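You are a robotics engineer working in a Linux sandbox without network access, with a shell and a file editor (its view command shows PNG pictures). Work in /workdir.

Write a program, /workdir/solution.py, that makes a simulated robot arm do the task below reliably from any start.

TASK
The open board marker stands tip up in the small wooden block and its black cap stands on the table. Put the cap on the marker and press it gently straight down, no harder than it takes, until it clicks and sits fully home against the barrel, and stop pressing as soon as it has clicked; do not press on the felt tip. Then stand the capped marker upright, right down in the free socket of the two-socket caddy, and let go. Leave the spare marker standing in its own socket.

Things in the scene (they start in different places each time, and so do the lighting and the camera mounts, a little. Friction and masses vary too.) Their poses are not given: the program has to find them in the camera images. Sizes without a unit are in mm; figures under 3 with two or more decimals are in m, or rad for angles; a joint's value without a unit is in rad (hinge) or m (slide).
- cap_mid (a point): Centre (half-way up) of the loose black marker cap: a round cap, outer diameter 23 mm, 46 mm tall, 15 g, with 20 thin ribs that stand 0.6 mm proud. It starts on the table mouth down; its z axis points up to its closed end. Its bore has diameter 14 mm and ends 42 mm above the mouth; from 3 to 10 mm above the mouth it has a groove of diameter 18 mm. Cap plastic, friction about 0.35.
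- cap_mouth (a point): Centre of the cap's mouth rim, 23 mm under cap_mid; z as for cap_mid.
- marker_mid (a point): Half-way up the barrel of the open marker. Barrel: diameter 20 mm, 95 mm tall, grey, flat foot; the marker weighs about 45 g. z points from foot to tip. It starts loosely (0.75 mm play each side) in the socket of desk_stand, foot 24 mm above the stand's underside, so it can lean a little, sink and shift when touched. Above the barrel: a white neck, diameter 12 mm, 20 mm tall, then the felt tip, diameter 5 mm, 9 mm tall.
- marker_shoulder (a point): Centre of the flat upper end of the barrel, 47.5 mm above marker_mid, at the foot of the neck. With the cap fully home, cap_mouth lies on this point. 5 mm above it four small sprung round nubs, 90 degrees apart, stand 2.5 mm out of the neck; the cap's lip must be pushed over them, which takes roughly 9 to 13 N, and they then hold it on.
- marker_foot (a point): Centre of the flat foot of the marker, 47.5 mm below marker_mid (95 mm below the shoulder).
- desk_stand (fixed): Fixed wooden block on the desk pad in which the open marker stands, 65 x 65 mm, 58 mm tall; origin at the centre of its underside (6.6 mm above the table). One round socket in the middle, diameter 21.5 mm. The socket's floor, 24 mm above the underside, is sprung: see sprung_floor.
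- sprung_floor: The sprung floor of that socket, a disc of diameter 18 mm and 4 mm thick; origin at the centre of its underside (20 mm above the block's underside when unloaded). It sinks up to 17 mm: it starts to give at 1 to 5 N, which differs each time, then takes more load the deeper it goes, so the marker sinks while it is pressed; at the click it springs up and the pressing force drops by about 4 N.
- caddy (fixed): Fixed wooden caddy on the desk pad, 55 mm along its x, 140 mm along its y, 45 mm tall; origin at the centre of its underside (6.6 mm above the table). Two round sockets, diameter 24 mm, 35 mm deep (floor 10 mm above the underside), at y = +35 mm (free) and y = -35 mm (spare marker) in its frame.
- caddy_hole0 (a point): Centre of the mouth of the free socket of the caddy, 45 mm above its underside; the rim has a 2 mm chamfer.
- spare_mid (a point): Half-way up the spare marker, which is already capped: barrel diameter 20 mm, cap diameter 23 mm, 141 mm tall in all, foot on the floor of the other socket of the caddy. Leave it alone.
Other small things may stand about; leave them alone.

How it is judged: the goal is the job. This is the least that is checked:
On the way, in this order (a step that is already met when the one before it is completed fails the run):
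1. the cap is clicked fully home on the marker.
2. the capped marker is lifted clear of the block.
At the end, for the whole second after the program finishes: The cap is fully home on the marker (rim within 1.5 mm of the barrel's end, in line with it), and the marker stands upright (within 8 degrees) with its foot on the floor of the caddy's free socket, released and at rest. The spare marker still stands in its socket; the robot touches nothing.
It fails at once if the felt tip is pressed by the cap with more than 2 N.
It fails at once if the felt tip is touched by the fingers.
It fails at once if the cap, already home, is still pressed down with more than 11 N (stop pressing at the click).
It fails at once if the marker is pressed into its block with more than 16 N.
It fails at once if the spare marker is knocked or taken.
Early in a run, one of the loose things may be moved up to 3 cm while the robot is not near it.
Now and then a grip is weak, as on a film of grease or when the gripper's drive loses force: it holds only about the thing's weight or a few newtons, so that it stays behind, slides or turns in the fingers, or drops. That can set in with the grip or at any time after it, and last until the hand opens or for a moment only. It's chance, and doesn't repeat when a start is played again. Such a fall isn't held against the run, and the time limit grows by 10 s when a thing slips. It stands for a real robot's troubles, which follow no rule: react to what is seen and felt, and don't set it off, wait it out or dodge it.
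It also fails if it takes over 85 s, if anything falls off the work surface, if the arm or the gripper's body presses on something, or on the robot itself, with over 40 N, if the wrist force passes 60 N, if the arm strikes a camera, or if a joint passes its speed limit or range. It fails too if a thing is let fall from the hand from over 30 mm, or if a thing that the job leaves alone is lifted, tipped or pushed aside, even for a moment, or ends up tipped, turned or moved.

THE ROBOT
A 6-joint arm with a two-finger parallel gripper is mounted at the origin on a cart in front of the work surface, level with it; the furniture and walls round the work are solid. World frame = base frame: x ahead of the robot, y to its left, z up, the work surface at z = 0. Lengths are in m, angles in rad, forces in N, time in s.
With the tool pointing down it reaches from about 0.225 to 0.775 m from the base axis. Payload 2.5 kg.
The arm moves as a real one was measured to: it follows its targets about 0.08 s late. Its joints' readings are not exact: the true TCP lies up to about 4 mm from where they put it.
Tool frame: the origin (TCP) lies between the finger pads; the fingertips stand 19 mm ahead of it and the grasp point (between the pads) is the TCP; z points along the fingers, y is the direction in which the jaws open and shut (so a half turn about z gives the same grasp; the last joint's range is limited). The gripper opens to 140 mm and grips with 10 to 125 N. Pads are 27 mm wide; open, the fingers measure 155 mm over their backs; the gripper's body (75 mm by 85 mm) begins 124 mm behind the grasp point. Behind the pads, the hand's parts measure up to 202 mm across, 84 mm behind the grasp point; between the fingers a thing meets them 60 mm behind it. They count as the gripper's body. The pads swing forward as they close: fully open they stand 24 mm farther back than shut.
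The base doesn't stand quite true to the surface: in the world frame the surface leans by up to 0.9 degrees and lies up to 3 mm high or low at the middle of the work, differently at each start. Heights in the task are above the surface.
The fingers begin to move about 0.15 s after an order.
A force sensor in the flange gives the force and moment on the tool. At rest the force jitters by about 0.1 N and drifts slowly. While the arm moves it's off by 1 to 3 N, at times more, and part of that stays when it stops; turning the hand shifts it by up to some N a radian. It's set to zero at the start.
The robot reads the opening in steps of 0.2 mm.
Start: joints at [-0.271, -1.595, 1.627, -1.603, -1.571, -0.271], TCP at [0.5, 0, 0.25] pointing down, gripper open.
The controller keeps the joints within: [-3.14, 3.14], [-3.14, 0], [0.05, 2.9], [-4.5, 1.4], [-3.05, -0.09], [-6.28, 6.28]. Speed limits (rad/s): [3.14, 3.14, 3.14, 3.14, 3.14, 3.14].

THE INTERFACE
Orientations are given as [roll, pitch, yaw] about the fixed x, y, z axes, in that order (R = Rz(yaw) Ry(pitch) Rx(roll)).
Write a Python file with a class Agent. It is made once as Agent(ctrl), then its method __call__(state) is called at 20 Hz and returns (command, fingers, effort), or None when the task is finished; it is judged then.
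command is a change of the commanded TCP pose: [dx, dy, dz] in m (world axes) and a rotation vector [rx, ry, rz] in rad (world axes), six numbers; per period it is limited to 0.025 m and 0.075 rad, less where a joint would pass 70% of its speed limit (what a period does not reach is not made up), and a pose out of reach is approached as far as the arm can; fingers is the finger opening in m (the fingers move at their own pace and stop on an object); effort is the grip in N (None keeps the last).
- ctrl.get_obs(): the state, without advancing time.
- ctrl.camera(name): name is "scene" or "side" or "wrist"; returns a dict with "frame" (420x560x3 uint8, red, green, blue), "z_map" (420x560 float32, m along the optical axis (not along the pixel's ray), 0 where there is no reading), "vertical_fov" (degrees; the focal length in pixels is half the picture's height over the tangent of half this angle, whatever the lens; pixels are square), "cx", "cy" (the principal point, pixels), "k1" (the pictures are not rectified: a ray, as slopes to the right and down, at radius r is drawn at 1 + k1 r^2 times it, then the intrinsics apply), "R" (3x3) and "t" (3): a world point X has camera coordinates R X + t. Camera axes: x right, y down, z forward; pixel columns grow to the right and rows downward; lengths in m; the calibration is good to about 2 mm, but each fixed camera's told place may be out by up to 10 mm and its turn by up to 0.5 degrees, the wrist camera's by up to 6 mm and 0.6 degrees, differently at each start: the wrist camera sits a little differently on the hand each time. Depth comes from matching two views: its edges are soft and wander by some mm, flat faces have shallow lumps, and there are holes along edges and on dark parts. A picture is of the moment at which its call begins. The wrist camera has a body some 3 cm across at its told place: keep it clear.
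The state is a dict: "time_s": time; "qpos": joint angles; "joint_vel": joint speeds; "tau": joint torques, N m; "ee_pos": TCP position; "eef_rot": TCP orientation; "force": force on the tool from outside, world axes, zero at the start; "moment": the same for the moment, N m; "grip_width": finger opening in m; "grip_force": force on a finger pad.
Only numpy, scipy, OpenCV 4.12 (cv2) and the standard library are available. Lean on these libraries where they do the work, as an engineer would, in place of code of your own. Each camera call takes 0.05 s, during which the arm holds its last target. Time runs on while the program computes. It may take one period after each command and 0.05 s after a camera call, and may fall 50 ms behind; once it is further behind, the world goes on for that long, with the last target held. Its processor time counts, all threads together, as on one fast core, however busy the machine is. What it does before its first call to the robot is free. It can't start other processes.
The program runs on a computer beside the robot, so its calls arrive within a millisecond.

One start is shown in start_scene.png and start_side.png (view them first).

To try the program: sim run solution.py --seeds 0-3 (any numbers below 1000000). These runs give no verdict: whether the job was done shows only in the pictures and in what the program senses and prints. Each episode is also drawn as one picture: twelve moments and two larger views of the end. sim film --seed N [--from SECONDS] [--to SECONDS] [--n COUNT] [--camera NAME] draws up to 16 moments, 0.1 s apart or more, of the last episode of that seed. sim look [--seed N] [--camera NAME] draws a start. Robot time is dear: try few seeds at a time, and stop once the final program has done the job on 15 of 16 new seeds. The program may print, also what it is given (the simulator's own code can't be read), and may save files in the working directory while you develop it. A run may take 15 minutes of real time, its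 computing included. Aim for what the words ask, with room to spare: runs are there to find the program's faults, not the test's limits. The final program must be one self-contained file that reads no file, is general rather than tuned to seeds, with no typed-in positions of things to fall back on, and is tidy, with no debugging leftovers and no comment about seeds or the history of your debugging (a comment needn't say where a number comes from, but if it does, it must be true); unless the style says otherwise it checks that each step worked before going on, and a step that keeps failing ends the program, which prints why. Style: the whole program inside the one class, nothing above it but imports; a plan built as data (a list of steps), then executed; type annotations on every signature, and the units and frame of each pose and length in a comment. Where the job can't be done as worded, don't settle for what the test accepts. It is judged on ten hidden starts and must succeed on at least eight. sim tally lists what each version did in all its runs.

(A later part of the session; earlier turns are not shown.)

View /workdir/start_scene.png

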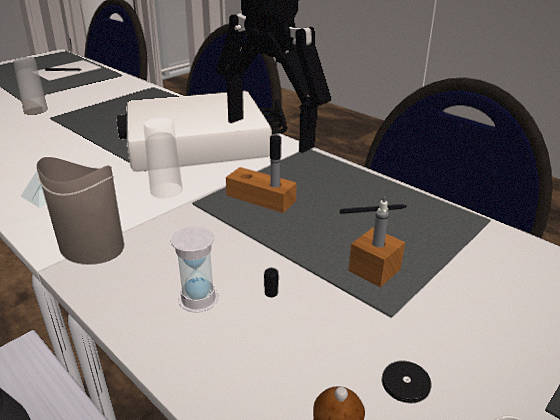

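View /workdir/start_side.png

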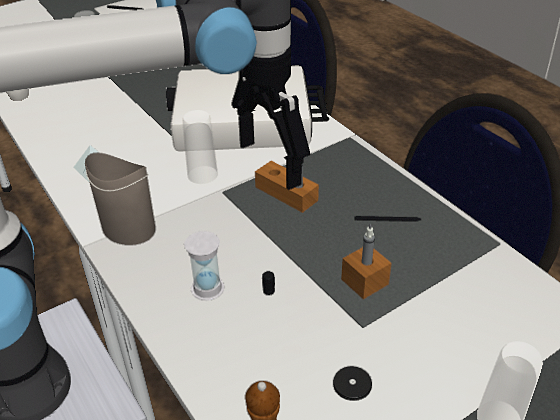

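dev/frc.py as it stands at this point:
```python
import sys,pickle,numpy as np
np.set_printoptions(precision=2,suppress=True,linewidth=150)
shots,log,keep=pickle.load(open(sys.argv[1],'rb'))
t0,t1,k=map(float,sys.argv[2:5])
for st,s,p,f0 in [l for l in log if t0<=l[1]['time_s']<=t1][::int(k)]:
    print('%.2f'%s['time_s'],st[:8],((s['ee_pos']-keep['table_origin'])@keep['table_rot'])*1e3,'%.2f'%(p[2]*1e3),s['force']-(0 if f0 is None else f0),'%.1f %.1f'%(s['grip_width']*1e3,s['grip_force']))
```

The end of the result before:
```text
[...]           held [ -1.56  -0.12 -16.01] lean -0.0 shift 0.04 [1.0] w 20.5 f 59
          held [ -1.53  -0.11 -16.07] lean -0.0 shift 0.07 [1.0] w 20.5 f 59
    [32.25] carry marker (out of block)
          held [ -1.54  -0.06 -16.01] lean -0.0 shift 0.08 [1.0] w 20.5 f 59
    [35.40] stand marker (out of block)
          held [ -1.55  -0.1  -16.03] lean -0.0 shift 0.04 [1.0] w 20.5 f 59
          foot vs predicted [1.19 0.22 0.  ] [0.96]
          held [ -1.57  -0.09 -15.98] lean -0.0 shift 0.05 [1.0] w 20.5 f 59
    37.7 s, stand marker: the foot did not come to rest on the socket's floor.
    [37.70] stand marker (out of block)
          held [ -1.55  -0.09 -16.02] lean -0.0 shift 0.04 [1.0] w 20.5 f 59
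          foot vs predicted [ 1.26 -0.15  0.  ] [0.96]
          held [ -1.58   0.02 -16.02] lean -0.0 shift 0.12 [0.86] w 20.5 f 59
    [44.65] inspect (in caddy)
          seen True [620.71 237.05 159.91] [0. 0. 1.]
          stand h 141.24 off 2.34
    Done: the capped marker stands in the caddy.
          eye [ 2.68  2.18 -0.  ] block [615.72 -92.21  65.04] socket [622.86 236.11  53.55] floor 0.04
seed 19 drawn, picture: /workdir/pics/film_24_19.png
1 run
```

```bash
cd /workdir; sim run solution.py --seeds 100-107
```

```text
seed 100: ran (33.0 s)
  peaks (forces smoothed over 0.04 s; joint_speed as a share of its limit): {'wrist_N': 7.29, 'joint_speed': 0.27}
  printed:
    Done: the capped marker stands in the caddy.
seed 101: ran (43.7 s)
  peaks (forces smoothed over 0.04 s; joint_speed as a share of its limit): {'wrist_N': 10.05, 'joint_speed': 0.28}
  printed:
    11.9 s, test lift: the grip is weak.
    Done: the capped marker stands in the caddy.
seed 102: ran (33.85 s)
  peaks (forces smoothed over 0.04 s; joint_speed as a share of its limit): {'wrist_N': 7.4, 'joint_speed': 0.27}
  printed:
    Done: the capped marker stands in the caddy.
seed 103: ran (44.35 s)
  peaks (forces smoothed over 0.04 s; joint_speed as a share of its limit): {'wrist_N': 8.8, 'joint_speed': 0.28}
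  printed:
    11.1 s, test lift: the grip is weak.
    Done: the capped marker stands in the caddy.
seed 104: ran (42.5 s)
  peaks (forces smoothed over 0.04 s; joint_speed as a share of its limit): {'wrist_N': 7.27, 'joint_speed': 0.28}
  printed:
    11.6 s, test lift: the grip is weak.
    Done: the capped marker stands in the caddy.
seed 105: ran (34.1 s)
  peaks (forces smoothed over 0.04 s; joint_speed as a share of its limit): {'wrist_N': 8.6, 'joint_speed': 0.25}
  printed:
    Done: the capped marker stands in the caddy.
seed 106: ran (36.8 s)
  peaks (forces smoothed over 0.04 s; joint_speed as a share of its limit): {'wrist_N': 8.67, 'joint_speed': 0.26}
  printed:
    Done: the capped marker stands in the caddy.
seed 107: ran (34.9 s)
  peaks (forces smoothed over 0.04 s; joint_speed as a share of its limit): {'wrist_N': 8.79, 'joint_speed': 0.26}
  printed:
    Done: the capped marker stands in the caddy.
seed 100 drawn, picture: /workdir/pics/film_32_100.png
seed 101 drawn, picture: /workdir/pics/film_32_101.png
seed 102 drawn, picture: /workdir/pics/film_32_102.png
seed 103 drawn, picture: /workdir/pics/film_32_103.png
seed 104 drawn, picture: /workdir/pics/film_32_104.png
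seed 105 drawn, picture: /workdir/pics/film_32_105.png
seed 106 drawn, picture: /workdir/pics/film_32_106.png
seed 107 drawn, picture: /workdir/pics/film_32_107.png
8 run
```

```bash
cd /workdir; sim run solution.py --seeds 108-115; for s in 101 103 104; do sim film --seed $s --from 8.6 --to 11.0 --n 4 --camera wrist; done
```

```text
seed 108: ran (34.2 s)
  peaks (forces smoothed over 0.04 s; joint_speed as a share of its limit): {'wrist_N': 7.48, 'joint_speed': 0.28}
  printed:
    Done: the capped marker stands in the caddy.
seed 109: ran (38.0 s)
  peaks (forces smoothed over 0.04 s; joint_speed as a share of its limit): {'wrist_N': 10.41, 'joint_speed': 0.27}
  printed:
    Done: the capped marker stands in the caddy.
seed 110: ran (34.9 s)
  peaks (forces smoothed over 0.04 s; joint_speed as a share of its limit): {'wrist_N': 9.33, 'joint_speed': 0.27}
  printed:
    Done: the capped marker stands in the caddy.
seed 111: ran (42.65 s)
  peaks (forces smoothed over 0.04 s; joint_speed as a share of its limit): {'wrist_N': 10.33, 'joint_speed': 0.27}
  printed:
    11.7 s, test lift: the grip is weak.
    Done: the capped marker stands in the caddy.
seed 112: ran (33.85 s)
  peaks (forces smoothed over 0.04 s; joint_speed as a share of its limit): {'wrist_N': 9.04, 'joint_speed': 0.26}
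  printed:
    Done: the capped marker stands in the caddy.
seed 113: ran (34.5 s)
  peaks (forces smoothed over 0.04 s; joint_speed as a share of its limit): {'wrist_N': 7.47, 'joint_speed': 0.25}
  printed:
    Done: the capped marker stands in the caddy.
seed 114: ran (34.45 s)
  peaks (forces smoothed over 0.04 s; joint_speed as a share of its limit): {'wrist_N': 7.89, 'joint_speed': 0.27}
  printed:
    Done: the capped marker stands in the caddy.
seed 115: ran (37.45 s)
  peaks (forces smoothed over 0.04 s; joint_speed as a share of its limit): {'wrist_N': 9.97, 'joint_speed': 0.27}
  printed:
    Done: the capped marker stands in the caddy.
seed 108 drawn, picture: /workdir/pics/film_40_108.png
seed 109 drawn, picture: /workdir/pics/film_40_109.png
seed 110 drawn, picture: /workdir/pics/film_40_110.png
seed 111 drawn, picture: /workdir/pics/film_40_111.png
seed 112 drawn, picture: /workdir/pics/film_40_112.png
seed 113 drawn, picture: /workdir/pics/film_40_113.png
seed 114 drawn, picture: /workdir/pics/film_40_114.png
seed 115 drawn, picture: /workdir/pics/film_40_115.png
8 run
picture: /workdir/pics/part_4_101.png
picture: /workdir/pics/part_5_103.png
picture: /workdir/pics/part_6_104.png
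```

```bash
cd /workdir; python3 -c "
import cv2,glob,numpy as np
fs=sorted(glob.glob('pics/film_32_1*.png'))+sorted(glob.glob('pics/film_40_1*.png'))
ims=[]
for f in fs:
    a=cv2.imread(f)[675:,600:][110:390,180:480]; a=cv2.resize(a,None,fx=1.4,fy=1.4,interpolation=2); cv2.putText(a,f[-7:-4],(5,25),0,.8,(0,0,255),2); ims.append(a)
cv2.imwrite('m.png',np.vstack([np.hstack(ims[i:i+4]) for i in range(0,16,4)]))
p=[cv2.imread(f'pics/{n}.png') for n in ('part_4_101','part_5_103','part_6_104')]; print(p[0].shape)
cv2.imwrite('m2.png',np.vstack(p))
"; sim tally
```

View /workdir/m.png

View /workdir/m2.png

```text
(900, 1200, 3)
versions 1-5: 8 runs
version 6, dev/dbg.py: 1 runs, on seeds 7; peak wrist force 8 N, highest fall 0 mm, largest shift of a thing to be left alone 0 mm
version 7, dev/dbg.py: 1 runs, on seeds 8; peak wrist force 9 N, highest fall 144 mm, largest shift of a thing to be left alone 0 mm
version 8, dev/dbg.py: 1 runs, on seeds 9; peak wrist force 41 N, highest fall 48 mm, largest shift of a thing to be left alone 0 mm
version 9, dev/dbg.py: 1 runs, on seeds 8; peak wrist force 4 N, highest fall 139 mm, largest shift of a thing to be left alone 0 mm
version 10, dev/dbg.py: 1 runs, on seeds 9; peak wrist force 10 N, highest fall 46 mm, largest shift of a thing to be left alone 0 mm
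version 11, dev/dbg.py: 1 runs, on seeds 8; peak wrist force 9 N, highest fall 138 mm, largest shift of a thing to be left alone 0 mm
version 12, dev/dbg.py: 1 runs, on seeds 10; peak wrist force 14 N, highest fall 138 mm, largest shift of a thing to be left alone 7 mm
version 13, dev/dbg.py: 1 runs, on seeds 11; peak wrist force 10 N, highest fall 1 mm, largest shift of a thing to be left alone 0 mm
version 14, dev/dbg.py: 6 runs, on seeds 12-17; peak wrist force 11 N, highest fall 3 mm, largest shift of a thing to be left alone 0 mm
version 15, dev/dbg.py: 1 runs, on seeds 18; peak wrist force 8 N, highest fall 143 mm, largest shift of a thing to be left alone 0 mm
version 16, dev/dbg.py: 1 runs, on seeds 19; peak wrist force 10 N, highest fall 0 mm, largest shift of a thing to be left alone 0 mm
version 17, solution.py as it stands: 16 runs, on seeds 100-115; peak wrist force 10 N, highest fall 3 mm, largest shift of a thing to be left alone 0 mm
```

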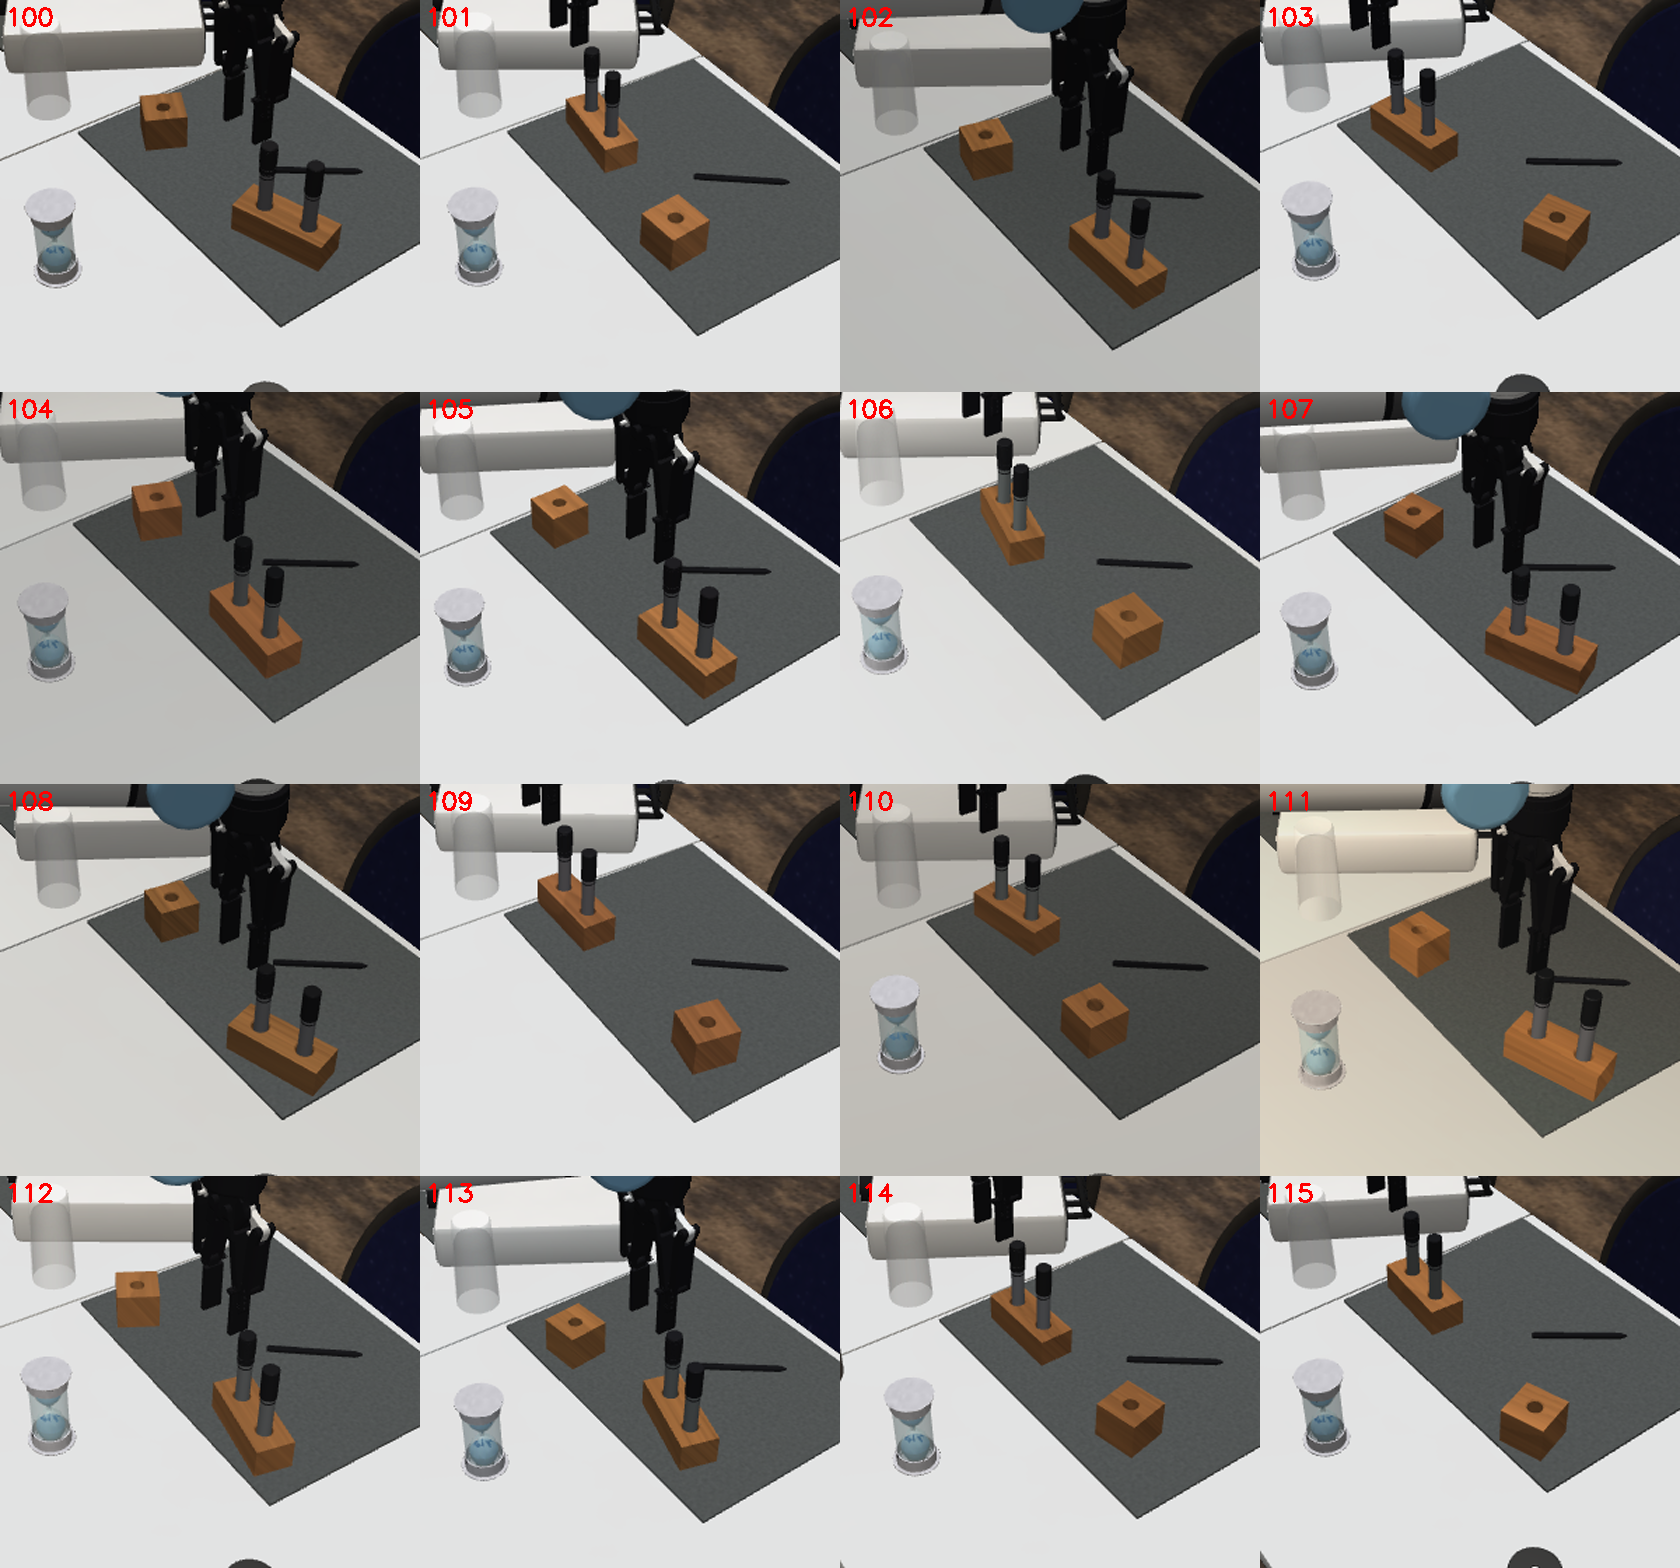

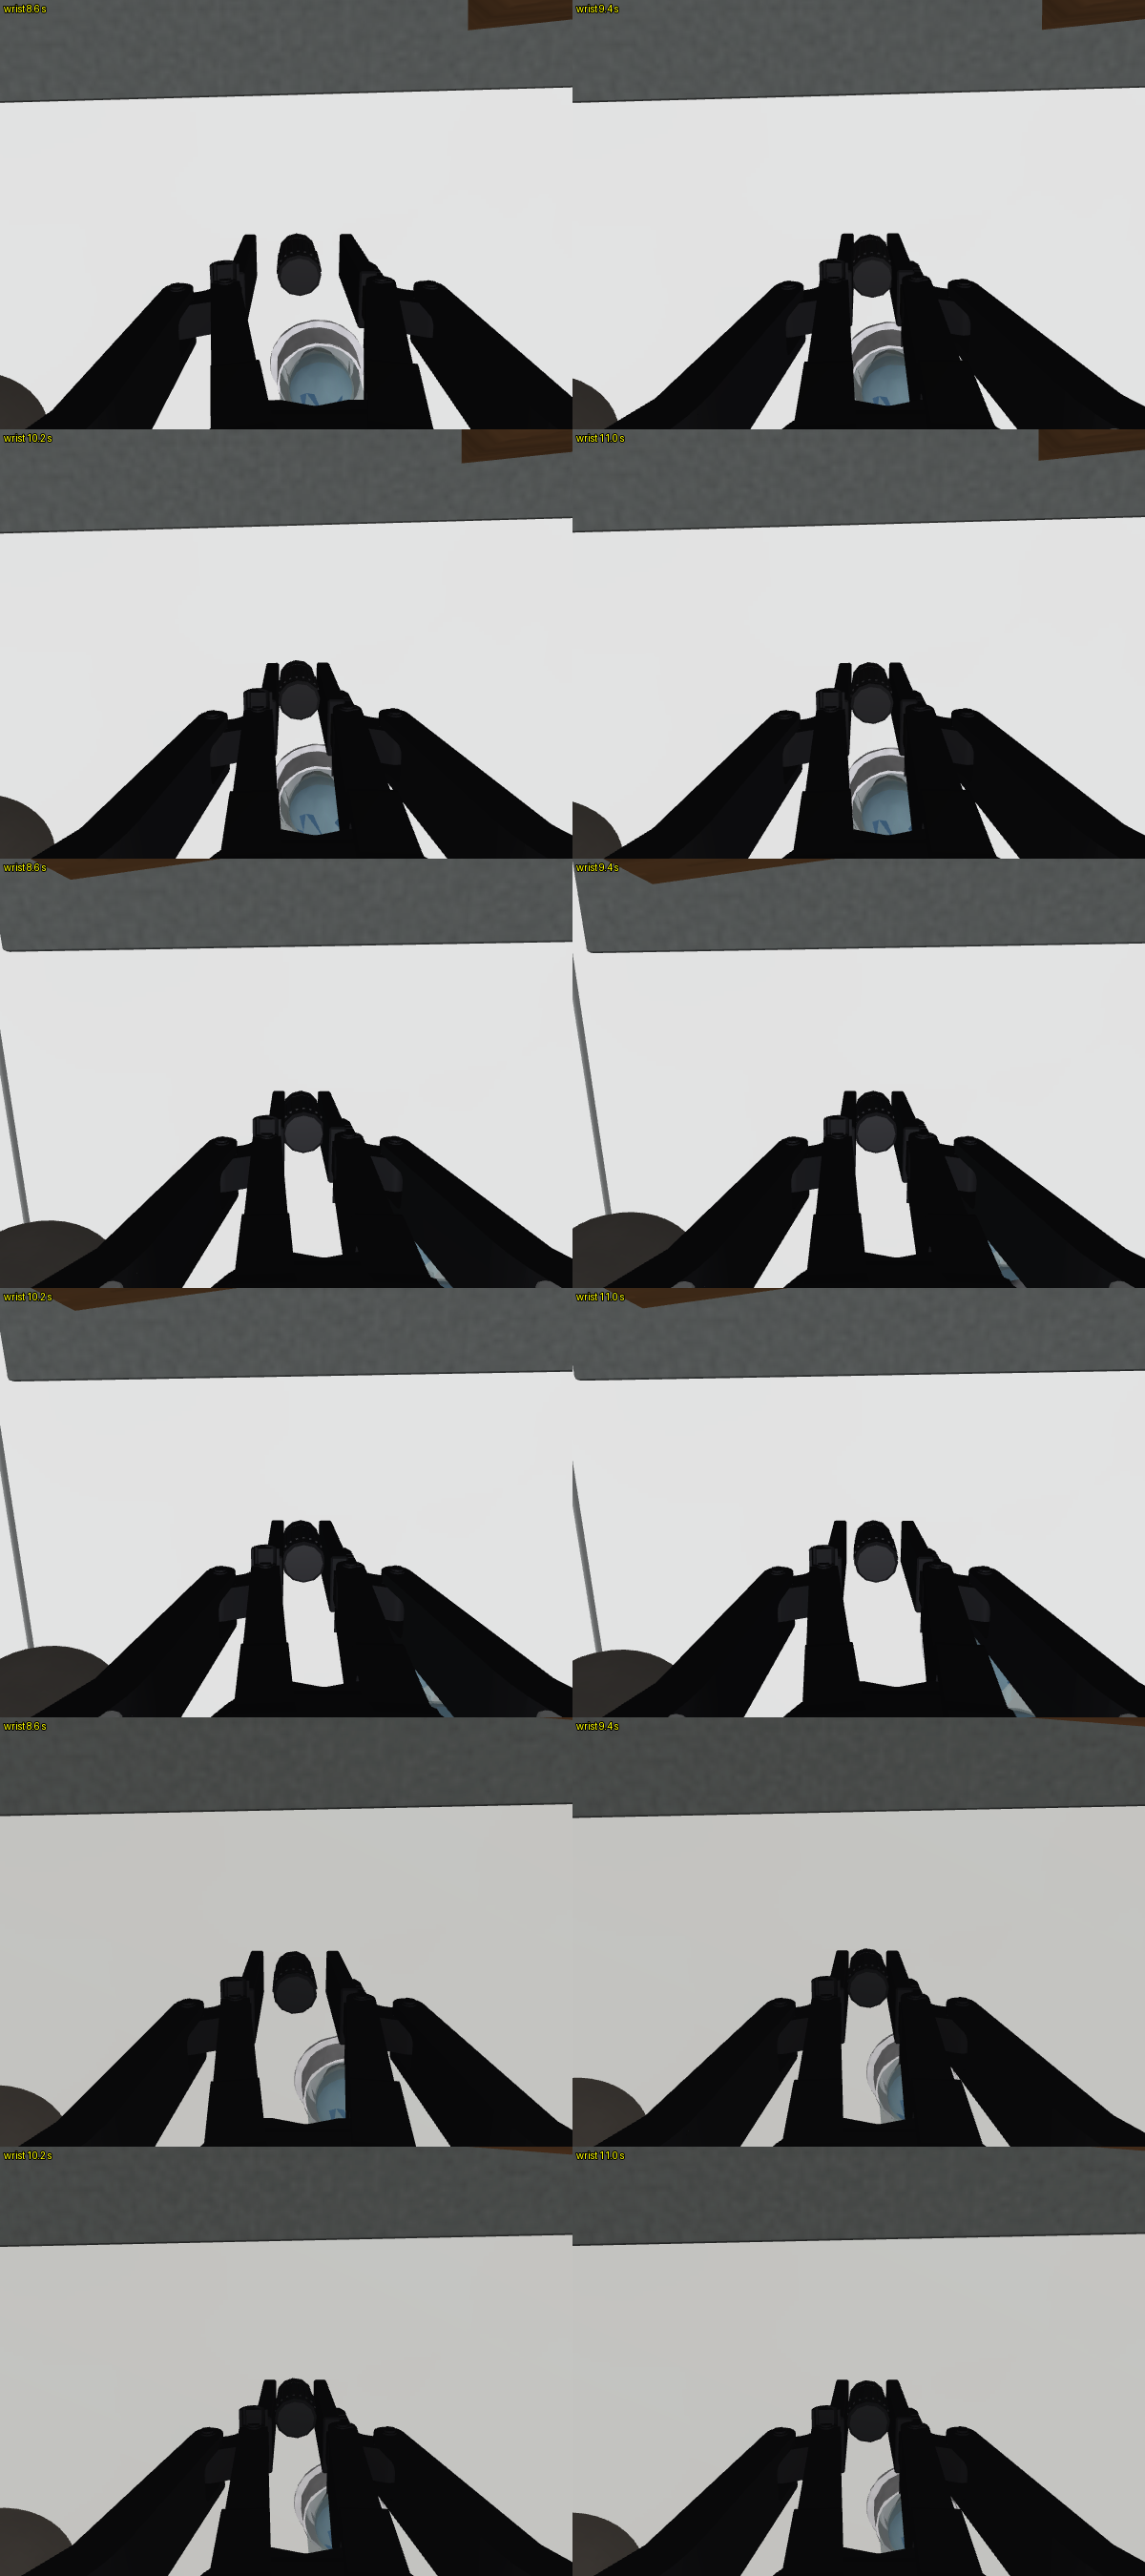

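```bash
cd /workdir; sim film --seed 10 --from 11 --to 22 --n 12 --camera wrist; sim look --seed 109 --camera side
```

```text
picture: /workdir/pics/part_7_10.png
picture: /workdir/pics/look_6.png
```

View /workdir/pics/part_7_10.png

View /workdir/pics/look_6.png

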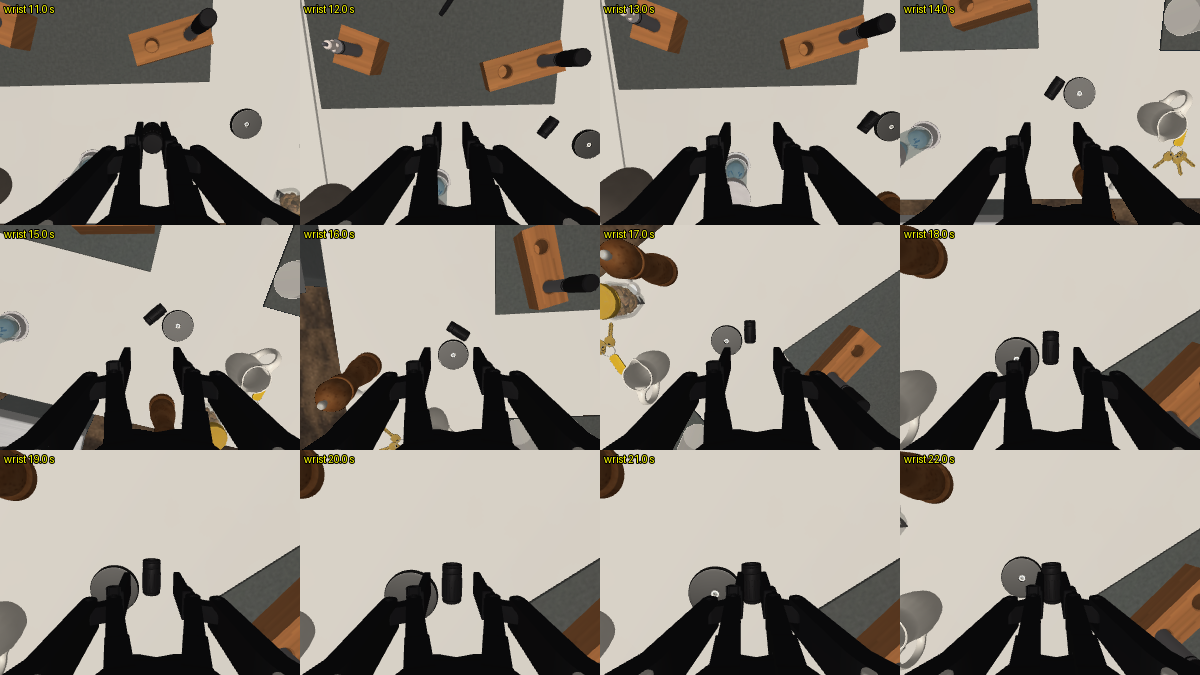

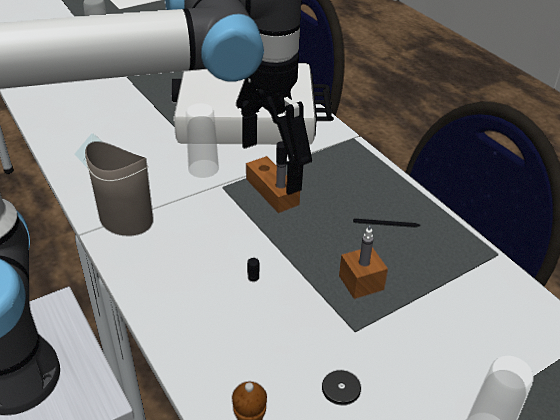

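```bash
cd /workdir; python3 dev/frc.py dev/data/r22403784.pkl 19.9 21.1 1; python3 - <<'E'
import ast
s=open('solution.py').read(); t=ast.parse(s)
print([type(n).__name__ for n in t.body])
for n in ast.walk(t):
    if isinstance(n,ast.Lambda): print('lambda',n.lineno)
    if isinstance(n,ast.FunctionDef):
        if n.returns is None or any(a.annotation is None for a in n.args.args if a.arg!='self'): print('unannotated',n.name)
        if not n.name.startswith('__') and s.count(n.name)<2: print('unused',n.name)
print([w for w in('seed','pickle','open(','debug') if w in s], len(s.splitlines()))
E
rm -rf dev/data m.png m2.png __pycache__; sim tally | tail -1
```

```text
19.90 grip [ 473.03 -247.36   30.87] 30.27 [ 3.33 -2.39  0.06] 49.9 0.0
19.95 grip [ 473.05 -247.37   30.43] 29.82 [ 3.46 -2.59  0.29] 49.9 0.0
20.00 grip [ 473.06 -247.38   29.99] 29.38 [ 3.3  -2.88  0.35] 49.9 0.0
20.05 grip [ 473.06 -247.39   29.55] 28.93 [ 3.2  -2.86 -0.02] 49.9 0.0
20.10 grip [ 473.06 -247.38   29.11] 28.49 [ 3.55 -2.37 -0.18] 49.9 0.0
20.15 grip [ 473.07 -247.38   28.67] 28.04 [ 3.61 -2.17  0.08] 49.9 0.0
20.20 grip [ 473.06 -247.38   28.22] 27.60 [ 4.05 -2.59  0.63] 49.9 0.0
20.25 grip [ 473.06 -247.38   27.82] 27.60 [ 3.64 -2.49  0.62] 49.9 0.0
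20.30 grip [ 473.04 -247.36   27.63] 27.60 [ 3.6  -2.22  0.37] 49.9 0.0
20.35 grip [ 473.04 -247.37   27.59] 27.60 [ 3.77 -2.29  0.25] 49.9 0.0
20.40 grip [ 473.06 -247.58   27.7 ] 27.60 [ 1.07 -6.02  6.76] 40.0 3.1
20.45 grip [ 473.35 -247.98   28.15] 27.60 [ 2.74 -3.72  7.84] 32.4 3.4
20.50 grip [ 473.34 -247.99   28.19] 27.60 [ 3.   -3.66  7.28] 32.0 3.2
20.55 grip [ 473.35 -247.99   28.19] 27.60 [ 3.08 -3.54  6.97] 32.0 3.2
20.60 grip [ 473.34 -247.99   28.2 ] 27.60 [ 2.67 -3.8   6.85] 32.0 3.2
20.65 grip [ 473.62 -247.99   28.42] 27.60 [ 3.31 -4.5  12.63] 22.5 16.5
20.70 grip [ 473.84 -248.07   28.71] 27.60 [ 3.7  -1.81 13.65] 18.4 61.6
20.75 grip [ 473.84 -248.05   28.72] 27.60 [ 3.64 -1.81 13.44] 18.4 61.6
20.80 grip [ 473.84 -248.05   28.72] 27.60 [ 3.71 -1.87 13.38] 18.4 61.6
20.90 test lif [ 473.83 -248.03   28.77] 28.15 [ 4.36 -2.55 11.21] 18.4 61.1
20.95 test lif [ 473.69 -247.9    28.96] 29.58 [ 4.46 -3.    3.31] 18.4 59.5
21.00 test lif [ 473.27 -247.58   29.56] 31.54 [ 3.33 -2.18 -0.3 ] 18.4 58.6
21.05 test lif [ 473.03 -247.34   30.88] 33.66 [ 3.93 -1.86 -0.46] 18.4 58.6
21.10 test lif [ 473.03 -247.34   32.79] 35.62 [ 3.35 -2.53  0.26] 18.4 58.6
['ImportFrom', 'ImportFrom', 'ImportFrom', 'Import', 'Import', 'ImportFrom', 'ImportFrom', 'ImportFrom', 'ImportFrom', 'ClassDef']
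[] 1002
version 17, solution.py as it stands: 16 runs, on seeds 100-115; peak wrist force 10 N, highest fall 3 mm, largest shift of a thing to be left alone 0 mm
```

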